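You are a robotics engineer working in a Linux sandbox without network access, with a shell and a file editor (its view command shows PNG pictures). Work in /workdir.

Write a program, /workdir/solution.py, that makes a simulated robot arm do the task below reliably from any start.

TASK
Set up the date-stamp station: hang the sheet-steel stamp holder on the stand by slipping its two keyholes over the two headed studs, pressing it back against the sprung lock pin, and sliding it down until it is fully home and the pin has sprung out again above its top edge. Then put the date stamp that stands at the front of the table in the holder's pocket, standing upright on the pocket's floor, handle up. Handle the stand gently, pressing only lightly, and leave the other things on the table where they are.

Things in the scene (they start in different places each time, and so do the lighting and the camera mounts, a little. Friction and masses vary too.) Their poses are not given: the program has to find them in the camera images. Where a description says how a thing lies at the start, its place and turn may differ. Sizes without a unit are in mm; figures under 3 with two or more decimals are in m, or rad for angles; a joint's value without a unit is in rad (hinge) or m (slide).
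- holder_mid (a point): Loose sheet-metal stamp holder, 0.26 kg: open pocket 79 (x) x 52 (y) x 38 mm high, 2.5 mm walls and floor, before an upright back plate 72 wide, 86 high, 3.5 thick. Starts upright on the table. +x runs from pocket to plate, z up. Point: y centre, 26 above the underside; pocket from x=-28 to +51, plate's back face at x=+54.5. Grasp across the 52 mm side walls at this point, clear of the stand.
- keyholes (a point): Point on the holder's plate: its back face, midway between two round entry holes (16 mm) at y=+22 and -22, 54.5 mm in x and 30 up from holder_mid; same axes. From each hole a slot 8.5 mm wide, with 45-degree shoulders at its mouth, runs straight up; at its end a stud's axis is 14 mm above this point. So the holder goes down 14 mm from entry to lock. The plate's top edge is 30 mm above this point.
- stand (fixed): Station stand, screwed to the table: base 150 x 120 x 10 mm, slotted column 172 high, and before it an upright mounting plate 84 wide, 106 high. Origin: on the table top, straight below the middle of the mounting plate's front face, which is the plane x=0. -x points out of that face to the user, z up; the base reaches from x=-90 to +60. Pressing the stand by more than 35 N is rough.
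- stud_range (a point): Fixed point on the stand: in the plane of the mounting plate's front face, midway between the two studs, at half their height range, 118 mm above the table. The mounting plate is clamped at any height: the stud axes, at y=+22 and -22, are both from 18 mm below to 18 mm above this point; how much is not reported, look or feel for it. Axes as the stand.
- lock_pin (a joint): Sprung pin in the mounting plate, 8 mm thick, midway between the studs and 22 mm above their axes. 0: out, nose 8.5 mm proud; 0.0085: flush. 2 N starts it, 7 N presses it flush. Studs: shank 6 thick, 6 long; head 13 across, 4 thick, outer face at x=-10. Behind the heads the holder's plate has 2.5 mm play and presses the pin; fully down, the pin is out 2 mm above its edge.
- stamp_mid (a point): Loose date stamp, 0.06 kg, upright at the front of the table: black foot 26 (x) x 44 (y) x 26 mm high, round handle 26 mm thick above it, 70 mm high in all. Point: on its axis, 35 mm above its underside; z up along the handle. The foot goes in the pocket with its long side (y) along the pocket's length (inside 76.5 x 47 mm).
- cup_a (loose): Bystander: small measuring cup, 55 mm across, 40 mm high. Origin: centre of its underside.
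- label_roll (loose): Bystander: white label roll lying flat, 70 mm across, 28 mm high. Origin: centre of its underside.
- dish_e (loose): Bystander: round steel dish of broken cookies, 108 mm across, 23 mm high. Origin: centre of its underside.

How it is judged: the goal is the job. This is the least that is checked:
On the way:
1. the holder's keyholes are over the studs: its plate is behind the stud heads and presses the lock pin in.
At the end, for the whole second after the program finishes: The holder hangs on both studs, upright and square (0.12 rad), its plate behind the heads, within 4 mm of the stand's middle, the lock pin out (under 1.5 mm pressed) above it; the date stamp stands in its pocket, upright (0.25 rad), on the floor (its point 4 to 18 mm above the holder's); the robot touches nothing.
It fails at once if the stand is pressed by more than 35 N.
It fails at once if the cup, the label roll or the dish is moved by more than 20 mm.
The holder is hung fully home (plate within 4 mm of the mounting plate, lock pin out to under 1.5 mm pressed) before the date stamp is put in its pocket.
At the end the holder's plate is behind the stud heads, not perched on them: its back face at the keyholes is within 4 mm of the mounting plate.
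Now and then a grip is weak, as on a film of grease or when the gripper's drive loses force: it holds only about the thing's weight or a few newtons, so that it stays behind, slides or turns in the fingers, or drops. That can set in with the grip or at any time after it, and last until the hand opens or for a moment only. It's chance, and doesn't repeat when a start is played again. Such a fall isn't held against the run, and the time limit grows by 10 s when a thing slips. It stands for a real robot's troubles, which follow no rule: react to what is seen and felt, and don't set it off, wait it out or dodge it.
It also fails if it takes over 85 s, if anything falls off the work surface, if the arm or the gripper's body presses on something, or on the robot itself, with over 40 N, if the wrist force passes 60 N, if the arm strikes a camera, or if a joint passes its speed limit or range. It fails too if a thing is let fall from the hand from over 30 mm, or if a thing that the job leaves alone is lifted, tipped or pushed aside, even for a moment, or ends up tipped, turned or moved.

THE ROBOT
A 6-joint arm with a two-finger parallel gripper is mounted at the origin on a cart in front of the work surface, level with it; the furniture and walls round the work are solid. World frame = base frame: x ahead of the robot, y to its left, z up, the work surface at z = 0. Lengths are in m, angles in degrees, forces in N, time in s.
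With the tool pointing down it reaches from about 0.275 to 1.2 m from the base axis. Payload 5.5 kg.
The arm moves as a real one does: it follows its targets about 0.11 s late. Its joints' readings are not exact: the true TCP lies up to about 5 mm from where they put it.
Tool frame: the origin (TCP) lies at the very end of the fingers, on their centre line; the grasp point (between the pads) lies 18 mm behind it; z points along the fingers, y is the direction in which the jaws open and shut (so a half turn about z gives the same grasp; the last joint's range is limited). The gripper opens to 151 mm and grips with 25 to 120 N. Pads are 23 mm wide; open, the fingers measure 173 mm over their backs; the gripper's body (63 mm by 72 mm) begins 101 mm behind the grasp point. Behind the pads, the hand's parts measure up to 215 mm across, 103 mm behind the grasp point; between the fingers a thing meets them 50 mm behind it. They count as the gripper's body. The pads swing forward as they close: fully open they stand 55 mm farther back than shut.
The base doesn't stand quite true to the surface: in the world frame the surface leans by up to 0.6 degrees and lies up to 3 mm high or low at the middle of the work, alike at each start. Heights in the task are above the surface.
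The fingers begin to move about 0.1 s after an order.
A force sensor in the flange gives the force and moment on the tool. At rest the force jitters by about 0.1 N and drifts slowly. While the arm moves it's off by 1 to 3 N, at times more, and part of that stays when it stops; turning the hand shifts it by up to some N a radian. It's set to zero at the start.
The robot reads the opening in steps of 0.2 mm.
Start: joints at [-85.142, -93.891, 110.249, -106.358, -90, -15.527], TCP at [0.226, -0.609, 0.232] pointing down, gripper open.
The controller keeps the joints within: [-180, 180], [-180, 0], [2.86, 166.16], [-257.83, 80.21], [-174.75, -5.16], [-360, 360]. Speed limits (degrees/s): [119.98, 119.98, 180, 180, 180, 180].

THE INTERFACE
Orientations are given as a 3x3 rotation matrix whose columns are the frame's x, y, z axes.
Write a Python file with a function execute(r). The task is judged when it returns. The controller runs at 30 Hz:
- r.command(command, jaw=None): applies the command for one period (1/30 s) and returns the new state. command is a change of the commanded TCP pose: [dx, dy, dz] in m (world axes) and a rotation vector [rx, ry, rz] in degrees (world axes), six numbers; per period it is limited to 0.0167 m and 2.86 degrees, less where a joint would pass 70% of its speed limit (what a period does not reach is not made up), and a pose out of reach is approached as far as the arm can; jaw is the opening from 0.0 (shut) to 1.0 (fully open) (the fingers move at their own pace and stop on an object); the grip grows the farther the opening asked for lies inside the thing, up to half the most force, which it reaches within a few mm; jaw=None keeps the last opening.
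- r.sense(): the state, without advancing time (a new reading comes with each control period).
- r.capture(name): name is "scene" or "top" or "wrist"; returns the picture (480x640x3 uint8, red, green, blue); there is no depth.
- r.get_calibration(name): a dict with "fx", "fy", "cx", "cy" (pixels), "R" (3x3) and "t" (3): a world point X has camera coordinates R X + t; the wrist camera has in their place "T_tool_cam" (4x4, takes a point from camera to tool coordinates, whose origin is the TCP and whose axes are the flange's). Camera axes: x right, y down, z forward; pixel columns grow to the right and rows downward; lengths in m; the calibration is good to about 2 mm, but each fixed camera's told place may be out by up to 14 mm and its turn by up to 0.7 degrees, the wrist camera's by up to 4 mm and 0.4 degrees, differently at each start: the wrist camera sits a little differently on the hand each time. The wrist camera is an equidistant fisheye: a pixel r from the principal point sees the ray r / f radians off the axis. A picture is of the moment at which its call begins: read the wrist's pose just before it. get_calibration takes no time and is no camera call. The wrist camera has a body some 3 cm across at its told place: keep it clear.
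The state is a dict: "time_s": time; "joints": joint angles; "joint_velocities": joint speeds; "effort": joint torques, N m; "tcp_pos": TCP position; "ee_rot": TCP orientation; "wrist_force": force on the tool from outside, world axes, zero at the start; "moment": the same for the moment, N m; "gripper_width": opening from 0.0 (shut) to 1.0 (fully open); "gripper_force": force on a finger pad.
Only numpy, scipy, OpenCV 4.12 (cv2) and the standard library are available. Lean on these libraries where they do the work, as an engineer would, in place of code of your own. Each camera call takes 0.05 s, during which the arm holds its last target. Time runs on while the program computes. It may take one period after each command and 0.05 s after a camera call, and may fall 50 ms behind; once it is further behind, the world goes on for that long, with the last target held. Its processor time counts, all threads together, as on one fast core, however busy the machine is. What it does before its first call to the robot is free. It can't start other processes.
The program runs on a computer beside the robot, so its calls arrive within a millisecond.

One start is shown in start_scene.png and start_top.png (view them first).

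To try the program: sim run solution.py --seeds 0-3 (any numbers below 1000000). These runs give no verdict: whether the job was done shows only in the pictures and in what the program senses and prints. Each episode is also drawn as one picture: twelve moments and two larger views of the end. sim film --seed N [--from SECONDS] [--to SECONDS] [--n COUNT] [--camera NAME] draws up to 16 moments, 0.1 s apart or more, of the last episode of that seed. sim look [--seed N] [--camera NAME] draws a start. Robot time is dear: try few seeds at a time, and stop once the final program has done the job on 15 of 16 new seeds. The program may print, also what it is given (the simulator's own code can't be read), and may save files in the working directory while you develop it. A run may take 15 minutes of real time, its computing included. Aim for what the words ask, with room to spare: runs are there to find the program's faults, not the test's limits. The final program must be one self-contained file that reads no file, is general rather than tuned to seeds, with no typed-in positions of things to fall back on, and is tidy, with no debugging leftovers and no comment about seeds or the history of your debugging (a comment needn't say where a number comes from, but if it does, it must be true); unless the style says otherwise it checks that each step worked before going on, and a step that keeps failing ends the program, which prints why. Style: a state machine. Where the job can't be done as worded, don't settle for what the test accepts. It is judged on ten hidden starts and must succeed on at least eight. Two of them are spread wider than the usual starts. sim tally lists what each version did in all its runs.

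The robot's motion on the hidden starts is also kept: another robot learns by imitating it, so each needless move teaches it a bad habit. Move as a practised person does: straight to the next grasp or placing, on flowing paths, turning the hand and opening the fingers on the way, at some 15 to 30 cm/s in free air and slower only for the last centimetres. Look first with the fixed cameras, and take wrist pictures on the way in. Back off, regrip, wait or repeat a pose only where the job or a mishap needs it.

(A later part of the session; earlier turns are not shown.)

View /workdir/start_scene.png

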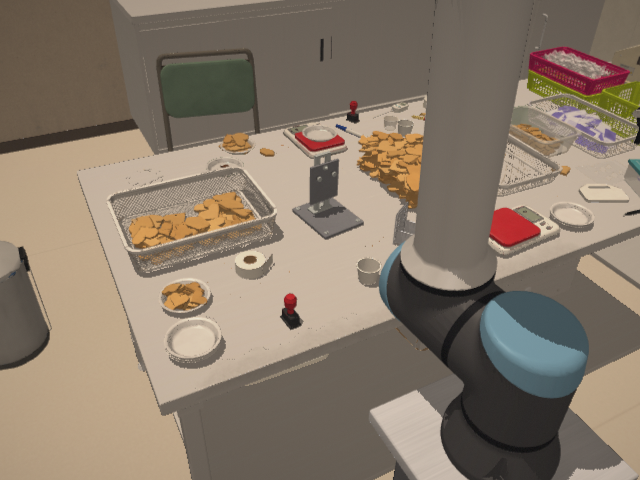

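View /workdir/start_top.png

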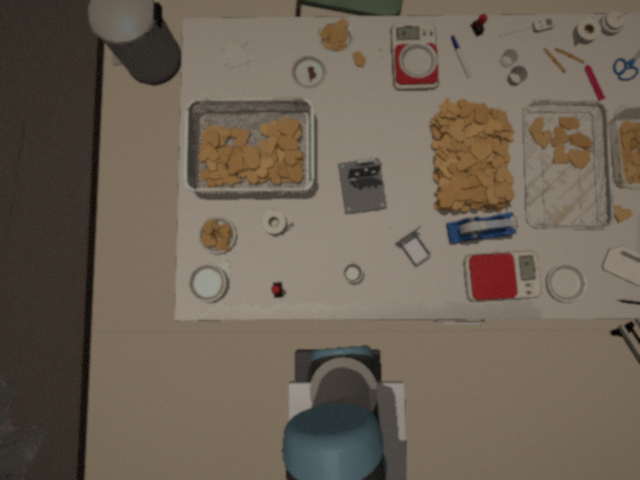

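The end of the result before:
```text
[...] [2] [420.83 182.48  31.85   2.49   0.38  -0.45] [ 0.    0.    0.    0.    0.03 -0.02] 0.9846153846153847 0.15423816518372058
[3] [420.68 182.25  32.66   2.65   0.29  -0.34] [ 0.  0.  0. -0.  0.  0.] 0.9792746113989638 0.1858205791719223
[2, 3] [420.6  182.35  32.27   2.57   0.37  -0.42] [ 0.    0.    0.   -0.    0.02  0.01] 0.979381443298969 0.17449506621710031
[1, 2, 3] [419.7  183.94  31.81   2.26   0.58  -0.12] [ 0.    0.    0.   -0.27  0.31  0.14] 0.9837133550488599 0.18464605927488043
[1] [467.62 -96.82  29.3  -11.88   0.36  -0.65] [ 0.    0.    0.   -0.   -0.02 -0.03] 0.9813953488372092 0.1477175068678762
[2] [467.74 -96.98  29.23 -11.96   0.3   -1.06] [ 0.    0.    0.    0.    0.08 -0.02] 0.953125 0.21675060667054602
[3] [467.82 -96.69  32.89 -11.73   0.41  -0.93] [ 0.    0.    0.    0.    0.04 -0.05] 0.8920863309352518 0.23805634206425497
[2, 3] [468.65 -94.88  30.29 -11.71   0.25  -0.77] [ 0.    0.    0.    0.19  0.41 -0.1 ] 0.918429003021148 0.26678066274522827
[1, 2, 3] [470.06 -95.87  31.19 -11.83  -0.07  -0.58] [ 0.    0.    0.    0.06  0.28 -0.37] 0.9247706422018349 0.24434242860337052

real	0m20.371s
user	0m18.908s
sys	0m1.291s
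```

```bash
cd /workdir; cat > solution.py <<'E'
"""Hang the stamp holder on its stand, then put the date stamp in its pocket.

The overhead camera finds the three things roughly. On each approach the wrist camera fits edge
models of them, so that holder and studs are measured by the same camera and its mounting error
cancels. The last millimetres are done by feel. The job is a state machine (class Job).
"""
import cv2
import numpy as np
from numpy.linalg import inv, norm
from scipy.optimize import least_squares
from scipy.spatial.transform import Rotation

MM = 1e-3
DEG = np.pi / 180
DT = 1 / 30

JAW_SPAN = 151 * MM
CRUISE = 0.27
TURN_RATE = 60 * DEG
HAND_TILT = 18 * DEG            # fingers lean toward the stand, which brings the studs into view
WRIST_TO_TCP = 0.40
MIN_WRIST_RADIUS = 0.28

HOLDER_WIDTH = 52 * MM
HOLDER_OPENING = 74 * MM
HOLDER_MID_HEIGHT = 26 * MM
KEYHOLES = np.array([54.5, 0, 30]) * MM
SLOT_TRAVEL = 14 * MM
STUD_HEIGHT = 118 * MM
CARRY_CLEARANCE = 82 * MM       # under the carried holder: clears the standing stamp

STAMP_OPENING = 56 * MM
KNOB_HEIGHT = 57 * MM
STAMP_TCP_HEIGHT = 39 * MM
POCKET_SPOT = np.array([9, 0, -23.5]) * MM


# ---------------------------------------------------------------- geometry

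def frame(pos=(0, 0, 0), yaw=0.0, pitch=0.0, roll=0.0):
    T = np.eye(4)
    T[:3, :3] = Rotation.from_euler("ZYX", [yaw, pitch, roll]).as_matrix()
    T[:3, 3] = pos
    return T


def nudge(shift, turn):
    T = np.eye(4)
    T[:3, :3] = cv2.Rodrigues(np.asarray(turn, float))[0]
    T[:3, 3] = shift
    return T


def apply(T, points):
    return points @ T[:3, :3].T + T[:3, 3]


def angles(T):
    return Rotation.from_matrix(T[:3, :3]).as_euler("ZYX")


def unit(v):
    return v / (norm(v, axis=-1, keepdims=True) + 1e-12)


def wrap(angle, period=2 * np.pi):
    return (angle + period / 2) % period - period / 2


def raised(T, dz):
    return frame((0, 0, dz)) @ T


DOWN = frame(roll=np.pi)


def tool_pose(state):
    T = np.eye(4)
    T[:3, :3], T[:3, 3] = state["ee_rot"], state["tcp_pos"]
    return T


# ---------------------------------------------------------------- edge models
# A model's edges(eye, up) gives points on the edges seen from eye and, at each, the direction
# toward the brighter side, all in the thing's own frame.

def as_boxes(rows):
    """Rows of (x0, x1, y0, y1, z0, z1) in mm, as an array of low and high corners."""
    return np.array(rows, float).reshape(-1, 3, 2).transpose(0, 2, 1) * MM


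def cast(boxes, eye, points):
    """First hits of the rays from eye through points: depth (1 at the point), box and face normal."""
    d = points - eye
    d = np.where(abs(d) < 1e-9, 1e-9, d)[:, None, :]
    a, b = (boxes[:, 0] - eye) / d, (boxes[:, 1] - eye) / d
    near = np.minimum(a, b)
    depth = near.max(2)
    depth[(depth > np.maximum(a, b).min(2)) | (depth < 0)] = np.inf
    box, rows = depth.argmin(1), np.arange(len(points))
    return depth[rows, box], box, -np.eye(3)[near[rows, box].argmax(1)] * np.sign(d[:, 0])


def outline(cloud, eye, step):
    """Evenly spaced points on the silhouette of a convex cloud, and their outward normals."""
    centre = cloud.mean(0)
    z = unit(centre - eye)
    x = unit(np.cross(z, [0, 1, 0.01]))
    d = cloud - eye
    flat = 1000 * np.c_[d @ x, d @ np.cross(z, x)] / (d @ z)[:, None]
    hull = cloud[cv2.convexHull(flat.astype(np.float32), returnPoints=False)[:, 0]]
    sides = np.roll(hull, -1, 0) - hull
    normals = np.cross(sides, unit(hull - eye))
    lengths = norm(normals, axis=1)
    ends = np.cumsum(lengths)
    s = np.arange(step / 2, ends[-1], step)
    i = np.searchsorted(ends, s)
    points = hull[i] + sides[i] * (1 - (ends[i] - s) / lengths[i])[:, None]
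    normals = unit(normals[i])
    return points, normals * np.sign(np.sum(normals * (points - centre), 1))[:, None]


class BoxModel:
    """A thing made of boxes. The table and upward faces are bright, except on the dark boxes."""

    def __init__(self, boxes, dark, step):
        self.boxes, self.dark = as_boxes(boxes), np.isin(np.arange(len(boxes)), dark)
        points, tangents = [], []
        for box in self.boxes:
            for axis, i, j in np.ndindex(3, 2, 2):
                n = int((box[1, axis] - box[0, axis]) / step)
                p = np.empty((n, 3))
                p[:, axis] = np.linspace(*box[:, axis], n + 2)[1:-1]
                p[:, axis - 1], p[:, axis - 2] = box[i, axis - 1], box[j, axis - 2]
                points.append(p)
                tangents.append(np.tile(np.eye(3)[axis], (n, 1)))
        self.points, self.tangents = np.vstack(points), np.vstack(tangents)
        self.thinning = np.arange(len(self.points)) * 0.618 % 1

    def edges(self, eye, up):
        normals = np.cross(self.tangents, unit(self.points - eye))
        keep = (norm(normals, axis=1) > self.thinning) & (cast(self.boxes, eye, self.points)[0] > 0.998)
        points, normals = self.points[keep], unit(normals[keep])
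        contrast = np.zeros(len(points))
        for side in (1, -1):
            depth, box, face = cast(self.boxes, eye, points + side * 0.7 * MM * normals)
            contrast += side * (np.isinf(depth) | ((face @ up > 0.7) & ~self.dark[box]))
        return points[contrast != 0], (normals * contrast[:, None])[contrast != 0]


class MountModel:
    """Bright stud heads and lock pin on the dark mounting plate; origin midway between the studs."""

    def __init__(self):
        a = np.linspace(0, 2 * np.pi, 48, endpoint=False)

        def turned(profile, y, z):
            return np.vstack([np.c_[np.full(48, x), y + r * np.cos(a), z + r * np.sin(a)]
                              for x, r in profile]) * MM

        self.heads = [turned([(-10, 5.6), (-8.6, 6.3), (-6.3, 6.3)], y, 0) for y in (-22, 22)]
        nose = [(-3.1 - 4 * np.sin(b), 4 * np.cos(b)) for b in np.linspace(0, 1.5, 6)]
        self.pin = turned([(0, 4)] + nose, 0, 22)
        radius = 2.6
        low, high = np.array([0, -42, -71]) + radius, np.array([6, 42, 35]) - radius
        ball = unit(np.array(list(np.ndindex(3, 3, 3))[1:], float)) * radius
        self.plate = np.vstack([np.where(corner, high + ball, low - ball)
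                                for corner in np.ndindex(2, 2, 2)]) * MM

    def edges(self, eye, up):
        parts = []
        for head in self.heads:
            p, n = outline(head, eye, 0.9 * MM)
            off_shank = (abs(abs(p[:, 1]) - 22 * MM) > 3.5 * MM) | (p[:, 0] < -8 * MM)
            parts.append((p[off_shank], -n[off_shank]))
        p, n = outline(self.pin, eye, 0.9 * MM)
        proud = p[:, 0] < -2 * MM
        parts.append((p[proud], -n[proud]))
        p, n = outline(self.plate, eye, 2 * MM)
        off_column = (p[:, 2] < 20 * MM) | (abs(p[:, 1]) > 26 * MM)
        parts.append((p[off_column], n[off_column]))
        return tuple(np.vstack(part) for part in zip(*parts))


HOLDER = BoxModel([(51, 54.5, -36, 36, -26, 60), (-28, 51, -26, 26, -26, -23.5),
                   (-25.5, 51, 23.5, 26, -23.5, 12), (-25.5, 51, -26, -23.5, -23.5, 12),
                   (-28, -25.5, -26, 26, -23.5, 12)], dark=[0], step=3 * MM)
BASE = BoxModel([(-90, 60, -60, 60, 0, 10)], dark=[0], step=4 * MM)
FOOT = BoxModel([(-22, 22, -13, 13, 0, 24)], dark=[0], step=2 * MM)     # x along its long side
MOUNT = MountModel()


# ---------------------------------------------------------------- overhead camera

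def red_blobs(image):
    """Centre and area of each red patch."""
    rgb = image.astype(np.float32)
    red = rgb[..., 0] > 2.0 * rgb[..., 1:].max(2) + 8
    _, _, stats, centres = cv2.connectedComponentsWithStats(red.astype(np.uint8))
    return list(zip(centres[1:], stats[1:, cv2.CC_STAT_AREA]))


class Overhead:
    """The top picture as a map of the table within reach."""
    CELL = 2.5 * MM
    CORNER = np.array([0.22, -0.5])
    SIZE = (280, 400)

    def __init__(self, robot):
        self.image, self.cal = robot.capture("top"), robot.get_calibration("top")

    def map(self, height):
        c = self.cal
        K = np.array([[c["fx"], 0, c["cx"]], [0, c["fy"], c["cy"]], [0, 0, 1]])
        H = K @ np.c_[c["R"][:, :2] * self.CELL, c["R"] @ np.r_[self.CORNER, height] + c["t"]]
        return cv2.warpPerspective(self.image, H, self.SIZE, flags=cv2.INTER_LINEAR | cv2.WARP_INVERSE_MAP,
                                   borderMode=cv2.BORDER_REPLICATE).astype(np.float32)

    def match(self, picture, shape, half, yaws, corner=CORNER):
        """Best score and pose of a shape made of rectangles (x0, x1, half width, weight) in mm."""
        n = int(half / self.CELL)
        X, Y = np.meshgrid(*[np.arange(-n, n + 1) * self.CELL / MM] * 2)
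        found = []
        for yaw in yaws * DEG:
            u, v = np.cos(yaw) * X + np.sin(yaw) * Y, np.cos(yaw) * Y - np.sin(yaw) * X
            template = sum(w * np.clip(np.min([u - x0, x1 - u, hy - abs(v)], 0) * MM / self.CELL + 0.5, 0, 1)
                           for x0, x1, hy, w in shape)
            template = cv2.GaussianBlur(template.astype(np.float32), (0, 0), 1.0)
            _, score, _, at = cv2.minMaxLoc(cv2.matchTemplate(picture, template, cv2.TM_CCOEFF_NORMED))
            found.append((score, yaw, at))
        score, yaw, at = max(found)
        return score, frame(np.r_[corner + (np.array(at) + n) * self.CELL, 0], yaw)

    def stand(self):
        score, pose = self.match(-self.map(10 * MM).mean(2), [(-90, 60, 60, 1), (0, 25, 42, 0.7)],
                                 110 * MM, np.arange(-48, 49, 4))
        return pose if score > 0.55 else None

    def holder(self):
        lines = cv2.morphologyEx(np.log(self.map(20 * MM).mean(2) + 5), cv2.MORPH_BLACKHAT, np.ones((9, 9)))
        score, pose = self.match(lines, [(-30, 53, 28, 1), (-24, 48, 22, -1), (50, 58, 36, 1)],
                                 70 * MM, np.arange(-78, 79, 6))
        return raised(pose, HOLDER_MID_HEIGHT) if score > 0.55 else None

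    def stamp(self):
        """The stamp is the knob-sized red patch nearest the table's front."""
        knobs = [centre for centre, area in red_blobs(self.map(KNOB_HEIGHT)) if 20 < area < 200]
        if not knobs:
            return None
        at = min(knobs, key=lambda centre: centre[0])
        patch = cv2.getRectSubPix(self.map(18 * MM), (33, 33), tuple(at))[..., 0]
        _, foot = self.match(-patch, [(-22, 22, 13, 1)], 33 * MM, np.arange(-90, 90, 10))
        return frame(np.r_[self.CORNER + at * self.CELL, 0], angles(foot)[0])


# ---------------------------------------------------------------- wrist camera

class View:
    """One wrist picture and the pose it was taken from."""

    def __init__(self, image, state, cal):
        self.image, self.mount = image, cal["T_tool_cam"]
        self.focal, self.centre = np.array([cal["fx"], cal["fy"]]), np.array([cal["cx"], cal["cy"]])
        self.tool = tool_pose(state)
        self.pose = self.tool @ self.mount
        self.gray = cv2.GaussianBlur(cv2.cvtColor(image.astype(np.float32), cv2.COLOR_RGB2GRAY), (0, 0), 0.6)
        w = state["gripper_width"] * JAW_SPAN / 2 / MM
        fingers = as_boxes([(-13, 13, w - 1, w + 16, -60, -4), (-13, 13, -w - 16, 1 - w, -60, -4),
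                            (-22, 22, w + 4, 110, -130, -35), (-22, 22, -110, -w - 4, -130, -35),
                            (-30, 20, -110, 110, -200, -85)])
        self.screens = [(fingers, self.mount)]

    def project(self, points):
        """Pixels of points in camera coordinates."""
        rho = np.hypot(points[:, 0], points[:, 1]) + 1e-12
        return points[:, :2] * (np.arctan2(rho, points[:, 2]) / rho)[:, None] * self.focal + self.centre

    def pixel(self, point):
        return self.project(apply(inv(self.pose), point[None]))[0]

    def on_plane(self, pixel, z):
        v = (pixel - self.centre) / self.focal
        ray = self.pose[:3, :3] @ np.r_[unit(v) * np.sin(norm(v)), np.cos(norm(v))]
        return self.pose[:3, 3] + ray * (z - self.pose[2, 3]) / ray[2]

    def edges(self, model, pose, aim=np.eye(4)):
        """The model's unhidden edge points, their pixels and their bright sides in the picture."""
        M = aim @ inv(self.pose) @ pose
        points, normals = model.edges(inv(M)[:3, 3], pose[2, :3])
        pixels = self.project(apply(M, points))
        sides = unit(self.project(apply(M, points + 0.2 * MM * normals)) - pixels)
        seen = (pixels > 6).all(1) & (pixels < np.array(self.gray.shape[::-1]) - 7).all(1)
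        for boxes, from_camera in self.screens:
            seen &= cast(boxes, from_camera[:3, 3], apply(from_camera @ M, points))[0] > 1
        return points[seen], pixels[seen], sides[seen]

    def sample(self, pixels):
        xy = pixels.astype(np.float32)
        return cv2.remap(self.gray, xy[..., 0], xy[..., 1], cv2.INTER_LINEAR, borderMode=cv2.BORDER_REPLICATE)

    def snap(self, pixels, sides, reach):
        """Move each pixel across its edge to a nearby step toward bright; also says where one was found."""
        s = np.arange(-reach - 1, reach + 1.01, 0.5)
        lines = pixels[:, None] + s[None, :, None] * sides[:, None]
        along = (sides[:, ::-1] * [1, -1])[:, None]
        profile = sum(self.sample(lines + k * along) for k in (-0.8, 0, 0.8)) / 3
        slope, s = profile[:, 2:] - profile[:, :-2], s[2:-2]
        a, b, c = slope[:, :-2], slope[:, 1:-1], slope[:, 2:]
        merit = ((b >= a) & (b > c) & (b > 3)) * np.sqrt(abs(b)) * np.exp(-(s / reach) ** 2)
        best = np.arange(len(pixels)), merit.argmax(1)
        a, b, c = a[best], b[best], c[best]
        offset = s[best[1]] + 0.25 * (a - c) / np.minimum(a - 2 * b + c, -1e-6)
        return pixels + offset[:, None] * sides, merit[best] > 0

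    def search(self, model, poses, reach, pause):
        """Slide each pose up to reach pixels over the picture; returns the best score and pose."""
        log = np.log(cv2.GaussianBlur(self.gray, (0, 0), 0.9) + 10)
        gx, gy = cv2.Sobel(log, -1, 1, 0, scale=1 / 8), cv2.Sobel(log, -1, 0, 1, scale=1 / 8)
        length = np.sqrt(gx * gx + gy * gy + 0.03 ** 2)
        field = np.pad([gx / length, gy / length], ((0, 0), (reach, reach), (reach, reach)))
        size = 2 * reach + 1
        best = 0.0, poses[0]
        for k, pose in enumerate(poses):
            if k % 3 == 1:
                pause()
            points, pixels, sides = self.edges(model, pose)
            if len(points) < 20:
                continue
            votes = np.zeros((size, size), np.float32)
            for (u, v), (su, sv) in zip(np.rint(pixels).astype(int), sides.tolist()):
                votes += su * field[0, v:v + size, u:u + size] + sv * field[1, v:v + size, u:u + size]
            _, score, _, at = cv2.minMaxLoc(votes / (len(points) + 10))
            if score > best[0]:
                middle = apply(pose, points.mean(0))
                moved = self.on_plane(self.pixel(middle) + at - reach, middle[2])
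                best = score, frame(moved - middle) @ pose
        return best

    def knob(self, near, tolerance):
        """Where the stamp's red knob is seen at the height of near, if within tolerance of it."""
        area = np.pi * (13 * MM / norm(near - self.pose[:3, 3]) * self.focal[0]) ** 2
        spots = [self.on_plane(centre, near[2]) for centre, size in red_blobs(self.image)
                 if 0.4 < size / area < 2.2]
        return min((p for p in spots if norm(p - near) < tolerance), key=lambda p: norm(p - near), default=None)


def fit(model, views, guess, slack_mm, slack_deg, pause, reaches=(4, 2.5, 1.5)):
    """Refine a thing's pose in several views, together with a small turn of the camera (aim).

    The slacks are the uncertainty of the guess along and about the thing's own axes.
    Returns the pose, the aim and the share of the model's edges that were found.
    """
    sigma = np.r_[np.array(slack_mm) * MM, np.array(slack_deg) * DEG, [0.3 * DEG * (len(views) > 1)] * 3]

    def unpack(x):
        v = x * sigma
        return guess @ nudge(v[:3], v[3:6]), nudge((0, 0, 0), v[6:])

    def errors(x):
        pose, aim = unpack(x)
        return np.concatenate([np.sum((view.project(apply(aim @ to_camera @ pose, points)) - hits) * sides, 1)
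                               for view, to_camera, points, hits, sides in matches])

    def residuals(x, scale):
        e = errors(x)
        return np.r_[np.sign(e) * scale * np.sqrt(np.log1p((e / scale) ** 2)) / 0.7, x]

    x = np.zeros(9)
    for reach in reaches:
        matches, expected = [], 0
        for view in views:
            points, pixels, sides = view.edges(model, *unpack(x))
            if len(points):
                hits, found = view.snap(pixels, sides, reach)
                matches.append((view, inv(view.pose), points[found], hits[found], sides[found]))
                expected += len(points)
        if expected < 20:
            return guess, np.eye(4), 0.0
        x = least_squares(residuals, x, args=(reach / 4,), method="lm", max_nfev=60, xtol=1e-3, ftol=1e-3).x
        pause()
    return *unpack(x), np.sum(abs(errors(x)) < 0.8) / expected


# ---------------------------------------------------------------- arm

class Mishap(Exception):
    """A step did not work; the job goes on from the given state."""

    def __init__(self, why, state):
        super().__init__(why)
        self.state = state


class Stroke:
    """One smooth change of the commanded pose, optionally bowed sideways."""

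    def __init__(self, change, seconds, bow):
        n = max(1, round(seconds / DT))
        t = (np.arange(n) + 0.5) * DT
        speed = np.sin(np.pi / 2 * np.minimum(np.minimum(t, t[::-1]) / min(0.6, n * DT / 2), 1)) ** 2
        s = np.r_[0, np.cumsum(speed) / speed.sum()][:, None]
        self.steps = list(np.diff(s * change + 4 * s * (1 - s) * np.r_[bow, 0, 0, 0], axis=0))


class Arm:
    """Moves the tool as a sum of overlapping strokes, so corners round off and corrections blend in.

    Poses are kept as (x, y, z, yaw, pitch, roll), with zero angles for the tool pointing down.
    """

    def __init__(self, robot):
        self.robot, self.cal = robot, robot.get_calibration("wrist")
        self.state = robot.sense()
        self.strokes, self.jaw, self.watch = [], None, None
        self.forces = [self.state["wrist_force"]]
        self.commanded = np.r_[self.state["tcp_pos"], angles(self.pose @ DOWN)]

    @property
    def pose(self):
        return tool_pose(self.state)

    @property
    def opening(self):
        return self.state["gripper_width"] * JAW_SPAN

    @property
    def goal(self):
        return self.commanded + sum(np.sum(stroke.steps, 0) for stroke in self.strokes)

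    @property
    def time_left(self):
        return DT * max((len(stroke.steps) for stroke in self.strokes), default=0)

    def force(self, periods=1):
        return np.mean(self.forces[-periods:], 0)

    def set_jaws(self, opening):
        self.jaw = opening / JAW_SPAN

    def move(self, pose, speed=CRUISE, seconds=None, bow=(0, 0, 0)):
        """Add a stroke after which all strokes together end at pose."""
        change = np.r_[pose[:3, 3], angles(pose @ DOWN)] - self.goal
        change[3:] = wrap(change[3:])
        if seconds is None:
            cruising = max(norm(change[:3]) / speed, norm(change[3:]) / TURN_RATE)
            seconds = cruising + min(0.6, 0.2 + cruising)
        self.strokes.append(Stroke(change, seconds, bow))

    def correct(self, pose):
        """Shift the end of the motion under way to pose."""
        distance = norm(pose[:3, 3] - self.goal[:3])
        self.move(pose, seconds=max(min(self.time_left, 0.6), 0.2 + distance / 0.08))

    def step(self, shift=(0, 0, 0)):
        """Run one control period, with an extra shift of the tool if given."""
        change = np.r_[shift, 0, 0, 0] + sum(stroke.steps.pop(0) for stroke in self.strokes)
        self.strokes = [stroke for stroke in self.strokes if stroke.steps]
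        before, after = Rotation.from_euler("ZYX", [self.commanded[3:], (self.commanded + change)[3:]])
        self.commanded = self.commanded + change
        self.state = self.robot.command(np.r_[change[:3], (after * before.inv()).as_rotvec(degrees=True)], self.jaw)
        self.forces.append(self.state["wrist_force"])
        if self.watch:
            self.watch()

    def run(self, until_left=0.0):
        while self.time_left > until_left + 1e-6:
            self.step()

    def wait(self, seconds):
        for _ in range(round(seconds / DT)):
            self.step()

    def halt(self):
        self.strokes = []

    def look(self):
        state = self.robot.sense()
        return View(self.robot.capture("wrist"), state, self.cal)

    def close(self):
        """Shut the fingers until they stop; returns the opening."""
        self.set_jaws(0)
        widths = []
        while len(widths) < 45:
            self.step()
            widths.append(self.opening)
            if len(widths) > 7 and widths[-4] - widths[-1] < 0.3 * MM:
                break
        return self.opening

    def release(self, opening):
        self.watch = None
        self.set_jaws(opening)
        for _ in range(30):
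            self.step()
            if self.opening > opening - 10 * MM:
                break
E
cat > job.py <<'E'


# ---------------------------------------------------------------- the job

def log(*a):
    print(*[np.r_[x[:3, 3] * 1e3, np.degrees(angles(x))].round(2).tolist() if getattr(x, "shape", 0) == (4, 4) else np.round(x, 3).tolist() if not isinstance(x, str) else x for x in a])


class Job:
    def __init__(self, robot):
        self.robot, self.arm = robot, Arm(robot)

    def run(self):
        state = self.survey
        while state:
            log(self.arm.state["time_s"], state.__name__)
            try:
                state = state()
            except Mishap as m:
                print("MISHAP", m)
                return

    def survey(self):
        top = Overhead(self.robot)
        self.stand, self.holder, self.stamp = top.stand(), top.holder(), top.stamp()
        log(self.stand, self.holder, self.stamp)
        return self.pick_holder

    def holder_grasp(self):
        yaw = angles(self.holder)[0]
        point = self.holder[:3, 3] + [0, 0, 2 * MM]
        for tilt in np.linspace(HAND_TILT, 0.4 * HAND_TILT, 7):
            pose = frame(point, yaw, -tilt) @ DOWN @ frame((0, 0, 24 * MM))
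            if norm((pose[:3, 3] - WRIST_TO_TCP * pose[:3, 2])[:2]) > MIN_WRIST_RADIUS:
                break
        return pose

    def pick_holder(self):
        arm = self.arm
        hover = raised(self.holder_grasp(), 0.11)
        start, end = arm.pose[:3, 3] * [1, 1, 0], hover[:3, 3] * [1, 1, 0]
        middle = (start + end) / 2
        bow = unit(middle) * np.clip(norm(end) + 0.03 - norm(middle), 0, norm(end - start) / 8)
        arm.set_jaws(HOLDER_OPENING)
        arm.move(hover, bow=bow + [0, 0, 0.02])
        arm.run(until_left=0.65)
        views = [arm.look()]
        guess = self.holder
        score, pose = views[0].search(HOLDER, [guess @ frame(yaw=a * DEG) for a in (-8, -4, 0, 4, 8)], 45, arm.step)
        self.holder, aim, found = fit(HOLDER, views, pose, (10, 10, 4), (0.6, 0.6, 6), arm.step)
        log("h0", score, self.holder, found)
        offset = frame((self.holder - guess)[:3, 3])
        self.stand, self.stamp = offset @ self.stand, offset @ self.stamp
        arm.correct(raised(self.holder_grasp(), 0.11))
        arm.move(self.holder_grasp(), seconds=1.25)
        arm.run(until_left=0.85)
        views.append(arm.look())
        self.holder, aim, found = fit(HOLDER, views, self.holder, (5, 5, 5), (0.6, 0.6, 3), arm.step)
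        log("h1", self.holder, aim, found)
        arm.correct(self.holder_grasp())
        arm.run()
        arm.set_jaws(0)
        arm.step()
        views.append(arm.look())
        self.holder, aim, found = fit(HOLDER, views, self.holder, (5, 5, 5), (0.6, 0.6, 3), arm.step)
        log("h2", self.holder, aim, found)
        width = arm.close()
        self.held = aim @ inv(arm.pose @ arm.cal["T_tool_cam"]) @ self.holder
        log("width", width * 1e3, arm.state["gripper_force"])
        self.aim = np.eye(4)
        return self.carry_holder

    def measure_grip(self, view):
        pose, _, found = fit(HOLDER, [view], view.pose @ self.held, (2, 4, 0.3), (0.7, 1, 2), self.arm.step)
        free, _, f2 = fit(HOLDER, [view], view.pose @ self.held, (5, 5, 5), (3, 3, 3), self.arm.step)
        log("grip", inv(view.pose @ self.held) @ pose, found, inv(view.pose @ self.held) @ free, f2)
        self.held = inv(view.pose) @ pose

    def tool_for(self, gap, side=0.0, up=0.0):
        """Tool pose that puts the keyholes gap in front of the mounting plate, offset from the studs."""
        grip = self.arm.cal["T_tool_cam"] @ inv(self.aim) @ self.held
        return self.mount @ frame(np.array([-gap, side, up]) - KEYHOLES) @ inv(grip)

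    def keyholes(self):
        """Where the keyholes are, in the studs' frame."""
        return apply(inv(self.mount) @ self.arm.pose @ self.arm.cal["T_tool_cam"] @ inv(self.aim) @ self.held, KEYHOLES)

    def look_past_holder(self):
        view = self.arm.look()
        view.screens.append((HOLDER.boxes + np.array([-2, 2])[:, None] * MM, inv(self.held)))
        return view

    def carry_holder(self):
        arm = self.arm
        self.mount = raised(self.stand, STUD_HEIGHT)
        high = CARRY_CLEARANCE + HOLDER_MID_HEIGHT + KEYHOLES[2] - STUD_HEIGHT
        arm.move(raised(arm.pose, CARRY_CLEARANCE), seconds=0.8)
        arm.run(until_left=0.35)
        view = arm.look()
        arm.move(self.tool_for(70 * MM, up=high))
        self.measure_grip(view)
        arm.run(until_left=0.3)
        views = [self.look_past_holder()]
        score, self.stand = views[0].search(BASE, [self.stand @ frame(yaw=a * DEG) for a in (-5, -2.5, 0, 2.5, 5)], 30, arm.step)
        s2, mount = views[0].search(MOUNT, [raised(self.stand, STUD_HEIGHT + h * MM) for h in range(-20, 21, 5)], 10, arm.step)
        self.mount, self.aim, found = fit(MOUNT, views, mount, (10, 10, 10), (0.6, 0.6, 5), arm.step)
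        log("m0", score, self.stand, s2, mount, self.mount, found)
        arm.move(self.tool_for(17 * MM), seconds=1.2)
        for left in (0.75, 0.35):
            arm.run(until_left=left)
            views.append(self.look_past_holder())
            self.mount, self.aim, found = fit(MOUNT, views, self.mount, (5, 5, 5), (0.6, 0.6, 3), arm.step, (2.5, 1.5))
            log("m", self.mount, self.aim, found, self.keyholes() * 1e3)
        self.measure_grip(views[-1])
        arm.correct(self.tool_for(13 * MM))
        arm.run()
        return self.press

    def press(self):
        arm = self.arm
        axes = self.mount[:3, :3]
        self.zero = arm.force(3)
        while True:
            f = (arm.force() - self.zero) @ axes
            at = self.keyholes()
            log("p", at * 1e3, f)
            if -f[0] > 10 or at[0] > 3 * MM:
                break
            arm.step(axes[:, 0] * 0.006 * DT)
        for _ in range(6):
            arm.step()
            log("w", self.keyholes() * 1e3, (arm.force() - self.zero) @ axes)
        arm.look()
        if at[0] < -4 * MM:
            raise Mishap("blocked", None)
        return self.slide

    def slide(self):
        arm = self.arm
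        axes = self.mount[:3, :3]
        while True:
            f = (arm.force() - self.zero) @ axes
            at = self.keyholes()
            log("s", at * 1e3, f)
            if f[2] > 12 or at[2] < -19 * MM or norm(f) > 22:
                break
            arm.step(axes @ [min(0, 9 + f[0]) * 0.0005, 0, -0.008] * DT)
        for _ in range(6):
            arm.step()
            log("w", self.keyholes() * 1e3, (arm.force() - self.zero) @ axes)
        arm.look()
        arm.release(HOLDER_OPENING)
        arm.move(arm.pose @ frame((0, 0, -0.07)), seconds=0.8)
        arm.run(until_left=0.4)
        arm.look()
        arm.run()
        return self.pick_stamp

    def stamp_grasp(self):
        home = angles(self.mount)[0]
        yaw = home + wrap(angles(self.stamp)[0] - home, np.pi)
        return frame(self.stamp[:3, 3] + [0, 0, STAMP_TCP_HEIGHT], yaw) @ DOWN

    def pick_stamp(self):
        arm = self.arm
        arm.set_jaws(STAMP_OPENING)
        arm.move(raised(self.stamp_grasp(), 0.08))
        arm.run(until_left=0.4)
        view = arm.look()
        knob = view.knob(self.stamp[:3, 3] + [0, 0, KNOB_HEIGHT], 0.04)
        guess = frame(knob - [0, 0, KNOB_HEIGHT], angles(self.stamp)[0])
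        score, foot = view.search(FOOT, [guess @ frame(yaw=a * DEG) for a in range(-24, 25, 6)], 5, arm.step)
        log("stamp", self.stamp, guess, score, foot)
        self.stamp = frame(guess[:3, 3], angles(foot)[0])
        arm.correct(raised(self.stamp_grasp(), 0.08))
        arm.move(self.stamp_grasp(), seconds=1.0)
        arm.run()
        arm.look()
        log("width", arm.close() * 1e3)
        return self.place_stamp

    def place_stamp(self):
        arm = self.arm
        grip = inv(frame(self.stamp[:3, 3], angles(self.stamp_grasp())[0])) @ arm.pose
        floor = self.mount @ frame(POCKET_SPOT - KEYHOLES - [0, 0, SLOT_TRAVEL]) @ grip
        above = raised(floor, 55 * MM)
        arm.move(raised(arm.pose, above[2, 3] - arm.pose[2, 3]), seconds=0.9)
        arm.run(until_left=0.55)
        arm.move(above)
        arm.run(until_left=0.3)
        arm.look()
        arm.move(raised(floor, 6 * MM), seconds=0.9)
        arm.run()
        arm.wait(0.1)
        zero = arm.force(2)
        while True:
            f = arm.force() - zero
            log("d", (arm.pose - floor)[2, 3] * 1e3, f)
            if f[2] > 2 or arm.pose[2, 3] < floor[2, 3] - 8 * MM:
                break
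            arm.step((0, 0, -0.01 * DT))
        arm.look()
        arm.release(STAMP_OPENING)
        arm.move(raised(arm.pose, 0.07), seconds=0.8)
        arm.run()
        arm.look()


def execute(r):
    Job(r).run()
E
cat > wrap.py <<'E'


class _Rec:
    def __init__(s, r): s.r=r; s.fr=[]; s.log=[]; s.cal={n:r.get_calibration(n) for n in ('top','wrist','scene')}
    def sense(s): return s.r.sense()
    def get_calibration(s,n): return s.r.get_calibration(n)
    def capture(s,n):
        st=s.r.sense(); im=s.r.capture(n); s.fr.append((n,st,im)); return im
    def command(s,c,jaw=None):
        st=s.r.command(c,jaw); s.log.append((np.array(c),jaw,st)); return st
_execute=execute
def execute(r):
    import pickle
    R=_Rec(r)
    try: _execute(R)
    finally:
        name='d/run_%d.pkl'%(abs(R.cal['top']['t'][0]*1e6))
        print(name); pickle.dump(dict(fr=R.fr,log=R.log,cal=R.cal),open(name,'wb'))
E
mv solution.py lib.py; cat lib.py job.py wrap.py > dev.py; sim run dev.py --seeds 6 > o.txt; cat o.txt
```

```text
seed 6: ran (23.49 s, 0.09 s of it while the program computed)
  peaks (forces smoothed over 0.04 s; joint_speed as a share of its limit): {'wrist_N': 39.19, 'joint_speed': 0.38}
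  printed:
    0.0 survey
    [602.5, 12.5, 0.0, -4.0, 0.0, 0.0] [417.5, 180.0, 26.0, 6.0, 0.0, 0.0] [460.83, -227.19, 0.0, -50.0, 0.0, 0.0]
    0.0 pick_holder
    h0 0.898 [419.67, 182.78, 29.95, 2.31, 0.27, 0.02] 0.895
    h1 [420.37, 183.93, 32.41, 2.16, 0.43, 0.09] [0.0, 0.0, 0.0, -0.31, 0.28, 0.04] 0.963
    h2 [419.64, 183.11, 32.77, 2.11, 0.57, -0.1] [0.0, 0.0, 0.0, -0.4, 0.14, 0.17] 0.959
    width 50.455 64.335
    5.125 carry_holder
    grip [0.71, 0.41, 0.01, -0.21, 0.01, 0.02] 0.95 [0.71, 0.4, 0.02, -0.21, 0.01, 0.01] 0.95
    m0 0.641 [603.67, 12.61, 3.95, -4.0, 0.0, 0.0] 0.906 [603.66, 13.28, 126.95, -4.0, 0.0, 0.0] [604.3, 13.15, 125.47, -3.58, 0.53, -0.17] 0.957
    m [603.95, 13.54, 124.91, -3.84, 0.63, -0.07] [0.0, 0.0, 0.0, -0.15, 0.19, 0.09] 0.943 [-55.097, 2.034, 11.648]
    m [604.53, 13.93, 125.16, -3.82, 0.45, -0.01] [0.0, 0.0, 0.0, -0.07, 0.26, -0.06] 0.92 [-24.22, 0.342, 2.133]
    grip [0.0, 0.0, 0.0, -0.0, 0.0, -0.0] 0.0 [0.0, 0.0, 0.0, -0.0, 0.0, -0.0] 0.0
    8.192 press
    p [-14.844, 0.038, -0.079] [0.356, 0.054, 0.076]
    p [-14.107, 0.024, -0.167] [0.593, 0.289, -0.28]
    p [-13.645, 0.037, -0.24] [0.549, 0.197, -0.696]
    p [-13.325, 0.049, -0.232] [-0.071, 0.145, -0.453]
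    p [-13.078, 0.055, -0.259] [-0.071, 0.176, -0.085]
    p [-12.854, 0.06, -0.29] [-0.225, 0.148, -0.219]
    p [-12.648, 0.066, -0.306] [-0.197, 0.215, -0.331]
    p [-12.446, 0.069, -0.317] [-0.223, 0.629, -0.165]
    p [-12.235, 0.06, -0.307] [-0.231, 0.185, -0.043]
    p [-12.038, 0.064, -0.312] [-0.038, 0.261, -0.163]
    p [-11.833, 0.057, -0.305] [-0.249, 0.369, -0.162]
    p [-11.636, 0.062, -0.307] [-0.011, 0.431, -0.026]
    p [-11.433, 0.054, -0.3] [-0.226, 0.165, 0.128]
    p [-11.233, 0.055, -0.304] [-0.178, 0.185, -0.012]
    p [-11.031, 0.052, -0.298] [-0.221, 0.275, -0.019]
    p [-10.832, 0.057, -0.301] [-0.313, 0.315, 0.173]
    p [-10.635, 0.059, -0.308] [-0.06, 0.202, -0.054]
    p [-10.432, 0.061, -0.299] [-0.131, 0.18, 0.108]
    p [-10.233, 0.055, -0.304] [-0.079, 0.429, 0.008]
    p [-10.034, 0.06, -0.303] [-0.223, 0.306, -0.179]
    p [-9.834, 0.059, -0.301] [-0.346, 0.065, -0.022]
    p [-9.633, 0.056, -0.302] [-0.496, 0.113, 0.038]
    p [-9.434, 0.058, -0.301] [-0.349, 0.134, -0.051]
    p [-9.235, 0.059, -0.305] [-0.185, 0.2, -0.134]
    p [-9.033, 0.056, -0.3] [0.021, 0.302, -0.056]
    p [-8.832, 0.058, -0.304] [0.04, 0.42, 0.121]
    p [-8.654, 0.059, -0.323] [-0.967, 0.112, -0.096]
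    p [-8.504, 0.068, -0.379] [-1.615, 0.119, -0.034]
    p [-8.352, 0.063, -0.431] [-2.039, 0.145, 0.011]
    p [-8.18, 0.079, -0.463] [-2.316, -0.032, 0.143]
    p [-7.995, 0.078, -0.478] [-2.475, -0.099, 0.16]
    p [-7.799, 0.083, -0.484] [-2.449, -0.265, 0.136]
    p [-7.61, 0.085, -0.496] [-2.63, -0.25, -0.115]
    p [-7.423, 0.082, -0.507] [-2.486, -0.398, 0.097]
    p [-7.232, 0.088, -0.517] [-2.488, -0.337, 0.07]
    p [-7.037, 0.087, -0.523] [-2.617, -0.491, -0.078]
    p [-6.847, 0.088, -0.536] [-2.719, -0.523, -0.052]
    p [-6.65, 0.089, -0.538] [-2.826, -0.362, 0.164]
    p [-6.46, 0.091, -0.551] [-3.216, -0.394, 0.173]
    p [-6.262, 0.09, -0.552] [-3.232, -0.252, 0.14]
    p [-6.07, 0.09, -0.557] [-3.434, -0.251, 0.251]
    p [-5.882, 0.097, -0.569] [-3.387, -0.477, 0.342]
    p [-5.696, 0.097, -0.586] [-3.381, -0.105, 0.364]
    p [-5.512, 0.102, -0.607] [-3.587, -0.195, 0.464]
    p [-5.319, 0.096, -0.611] [-3.545, -0.102, 0.193]
    p [-5.121, 0.097, -0.614] [-3.942, -0.129, 0.386]
    p [-4.928, 0.1, -0.62] [-4.149, 0.115, 0.355]
    p [-4.739, 0.101, -0.635] [-4.12, -0.132, 0.639]
    p [-4.545, 0.1, -0.638] [-4.209, -0.255, 0.594]
    p [-4.354, 0.108, -0.65] [-4.364, -0.183, 0.546]
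    p [-4.155, 0.103, -0.649] [-4.537, 0.167, 0.373]
    p [-3.968, 0.106, -0.662] [-4.841, 0.166, 0.447]
    p [-3.775, 0.109, -0.671] [-5.018, 0.192, 0.622]
    p [-3.577, 0.107, -0.675] [-5.291, 0.143, 0.455]
    p [-3.385, 0.109, -0.682] [-5.087, 0.269, 0.499]
    p [-3.191, 0.111, -0.691] [-4.974, 0.204, 0.48]
    p [-3.018, 0.116, -0.719] [-5.407, 0.247, 0.35]
    p [-2.836, 0.12, -0.742] [-5.623, 0.468, 0.714]
    p [-2.641, 0.118, -0.746] [-5.432, 0.382, 0.835]
    p [-2.453, 0.12, -0.759] [-5.432, 0.178, 0.829]
    p [-2.256, 0.121, -0.764] [-5.733, 0.092, 0.902]
    p [-2.067, 0.132, -0.775] [-5.879, -0.108, 1.017]
    p [-1.867, 0.122, -0.776] [-5.53, -0.074, 0.696]
    p [-1.679, 0.125, -0.786] [-5.81, -0.053, 0.632]
    p [-1.482, 0.126, -0.792] [-6.256, -0.081, 0.592]
    p [-1.293, 0.129, -0.803] [-6.466, 0.11, 0.843]
    p [-1.098, 0.126, -0.805] [-6.604, -0.215, 0.492]
    p [-0.903, 0.132, -0.811] [-6.57, -0.111, 0.745]
    p [-0.709, 0.128, -0.817] [-6.628, 0.087, 0.775]
    p [-0.518, 0.13, -0.83] [-6.646, 0.26, 0.824]
    p [-0.324, 0.13, -0.832] [-6.669, 0.165, 0.944]
    p [-0.129, 0.131, -0.841] [-6.843, -0.036, 1.063]
    p [0.043, 0.132, -0.86] [-9.477, -0.136, 1.873]
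    p [0.105, 0.147, -1.011] [-10.214, 0.064, 1.526]
    w [0.169, 0.159, -1.163] [-11.966, -0.18, 1.989]
    w [0.214, 0.175, -1.304] [-12.932, -0.201, 1.839]
    w [0.229, 0.193, -1.414] [-12.657, -0.201, 1.322]
    w [0.242, 0.205, -1.479] [-12.808, -0.307, 1.111]
    w [0.251, 0.216, -1.512] [-12.751, -0.167, 1.324]
    w [0.251, 0.22, -1.531] [-12.648, -0.01, 1.25]
    10.825 slide
    s [0.251, 0.22, -1.531] [-12.648, -0.01, 1.25]
    s [0.261, 0.242, -1.539] [-12.831, 0.033, 1.367]
    s [0.255, 0.247, -1.571] [-13.45, 0.266, 2.251]
    s [0.246, 0.232, -1.664] [-13.357, 0.124, 2.36]
    s [0.229, 0.211, -1.81] [-12.447, 0.362, 1.896]
    s [0.213, 0.189, -1.986] [-12.014, 0.121, 2.294]
    s [0.188, 0.175, -2.188] [-11.477, -0.029, 1.711]
    s [0.18, 0.174, -2.387] [-10.861, -0.042, 2.048]
    s [0.156, 0.181, -2.607] [-10.036, -0.04, 1.606]
    s [0.144, 0.187, -2.83] [-9.995, -0.194, 1.794]
    s [0.136, 0.183, -3.063] [-9.606, -0.035, 1.827]
    s [0.126, 0.184, -3.301] [-9.645, -0.085, 1.663]
    s [0.12, 0.186, -3.547] [-9.557, -0.094, 1.789]
    s [0.115, 0.184, -3.799] [-8.962, 0.035, 1.511]
    s [0.113, 0.182, -4.054] [-9.152, 0.124, 1.851]
    s [0.105, 0.181, -4.312] [-9.214, -0.101, 1.528]
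    s [0.1, 0.182, -4.581] [-9.296, 0.079, 1.67]
    s [0.107, 0.177, -4.831] [-9.179, 0.047, 1.573]
    s [0.102, 0.181, -5.1] [-9.235, 0.128, 1.791]
    s [0.104, 0.176, -5.357] [-9.006, 0.035, 1.712]
    s [0.102, 0.177, -5.622] [-8.906, 0.187, 1.745]
    s [0.1, 0.178, -5.889] [-8.675, -0.212, 1.374]
    s [0.101, 0.179, -6.151] [-8.702, 0.27, 1.575]
    s [0.1, 0.176, -6.417] [-8.606, -0.1, 1.344]
    s [0.1, 0.182, -6.684] [-8.262, -0.305, 1.09]
    s [0.1, 0.179, -6.953] [-7.843, 0.002, 1.173]
    s [0.099, 0.185, -7.227] [-7.686, 0.106, 0.554]
    s [0.101, 0.188, -7.496] [-7.064, -0.036, 0.197]
    s [0.108, 0.187, -7.761] [-6.338, -0.088, -0.769]
    s [0.094, 0.195, -8.055] [-6.116, -0.045, -0.937]
    s [0.102, 0.202, -8.315] [-6.342, 0.086, -0.892]
    s [0.1, 0.199, -8.591] [-6.154, -0.098, -1.471]
    s [0.062, 0.207, -8.901] [-6.199, -0.289, -2.285]
    s [0.002, 0.218, -9.243] [-5.997, -0.167, -3.473]
    s [-0.077, 0.227, -9.615] [-5.885, -0.628, -4.081]
    s [-0.135, 0.239, -9.958] [-5.19, 0.233, -5.182]
    s [-0.225, 0.272, -10.346] [-4.209, -0.232, -7.081]
    s [-0.27, 0.288, -10.679] [-4.469, -0.001, -5.381]
    s [-0.142, 0.273, -10.808] [-3.432, -0.321, -5.853]
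    s [-0.089, 0.254, -11.013] [-3.304, 0.04, -4.125]
    s [0.002, 0.246, -11.169] [-4.017, 0.192, -2.765]
    s [0.089, 0.227, -11.324] [-4.404, 0.283, -1.871]
    s [0.156, 0.212, -11.493] [-6.794, 0.309, 0.785]
    s [0.167, 0.181, -11.716] [-7.549, 0.094, 1.539]
    s [0.164, 0.162, -11.97] [-7.217, -0.287, 1.502]
    s [0.167, 0.156, -12.221] [-7.531, 0.007, 1.45]
    s [0.175, 0.15, -12.47] [-7.746, -0.084, 1.628]
    s [0.17, 0.142, -12.741] [-7.344, -0.137, 1.659]
    s [0.175, 0.14, -12.998] [-7.668, 0.022, 1.41]
    s [0.17, 0.147, -13.267] [-7.305, 0.046, 1.41]
    s [0.172, 0.145, -13.527] [-7.291, -0.399, 1.683]
    s [0.184, 0.142, -13.776] [-12.056, 0.28, 7.601]
    s [0.214, 0.12, -13.947] [-18.524, 0.459, 14.948]
    w [0.206, 0.108, -14.132] [-23.846, 0.691, 20.539]
    w [0.199, 0.094, -14.268] [-27.937, 1.273, 24.82]
    w [0.196, 0.082, -14.335] [-29.666, 1.242, 26.558]
    w [0.196, 0.086, -14.36] [-30.159, 1.105, 26.978]
    w [0.19, 0.087, -14.373] [-30.179, 1.104, 26.922]
    w [0.19, 0.084, -14.373] [-30.297, 1.293, 26.969]
    13.908 pick_stamp
    stamp [463.0, -224.41, 3.95, -50.0, 0.0, 0.0] [456.94, -224.24, 3.95, -50.0, 0.0, 0.0] 0.633 [458.45, -225.4, 3.95, -56.0, 0.0, 0.0]
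    width 23.014
    16.675 place_stamp
    d 6.01 [-0.01, -0.007, 0.132]
    d 5.981 [-0.215, -0.134, 0.085]
    d 5.936 [0.013, -0.125, 0.327]
    d 5.812 [0.158, -0.142, 0.266]
    d 5.593 [-0.058, -0.085, 0.29]
    d 5.314 [-0.257, 0.042, 0.19]
    d 5.004 [0.144, -0.224, 0.146]
    d 4.681 [0.085, -0.193, 0.216]
    d 4.352 [0.096, -0.046, 0.275]
    d 4.016 [0.048, 0.165, 0.171]
    d 3.68 [-0.181, 0.025, 0.264]
    d 3.348 [-0.059, 0.039, 0.151]
    d 3.01 [-0.047, -0.385, 0.395]
    d 2.682 [0.134, -0.16, 0.109]
    d 2.348 [0.077, -0.146, 0.098]
    d 2.016 [0.117, 0.014, -0.057]
    d 1.682 [-0.275, -0.004, 0.241]
    d 1.343 [-0.164, 0.309, 0.004]
    d 1.01 [-0.027, 0.088, 0.203]
    d 0.679 [-0.123, 0.205, 0.234]
    d 0.343 [-0.261, 0.264, 0.228]
    d 0.011 [-0.023, 0.514, 0.005]
    d -0.32 [-0.178, 0.139, -0.049]
    d -0.655 [-0.155, 0.172, 0.052]
    d -0.988 [0.091, 0.257, 0.174]
    d -1.322 [-0.09, 0.051, 0.281]
    d -1.653 [-0.166, -0.013, 0.222]
    d -1.985 [-0.403, 0.211, 0.053]
    d -2.321 [-0.421, -0.241, 0.331]
    d -2.654 [-0.476, 0.146, 0.001]
    d -2.986 [-0.428, -0.17, -0.294]
    d -3.32 [-0.56, 0.155, 0.106]
    d -3.659 [-0.297, 0.193, 0.425]
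    d -3.986 [-0.083, 0.25, 0.047]
    d -4.324 [-0.417, 0.253, 0.422]
    d -4.657 [-0.412, -0.248, 0.289]
    d -4.987 [-0.275, -0.383, 0.681]
    d -5.323 [-0.065, -0.067, 0.397]
    d -5.652 [-0.272, -0.344, 0.073]
    d -5.986 [-0.119, -0.015, -0.222]
    d -6.32 [-0.17, -0.087, -0.129]
    d -6.656 [-0.218, -0.05, 0.083]
    d -6.986 [-0.301, -0.134, 0.295]
    d -7.319 [-0.171, 0.015, -0.144]
    d -7.653 [-0.248, -0.031, 0.317]
    d -7.987 [-0.299, -0.136, 0.121]
    d -8.322 [-0.326, -0.181, 0.11]
    d/run_43017.pkl
seed 6 drawn, picture: /workdir/pics/film_6_6.png
1 run
```

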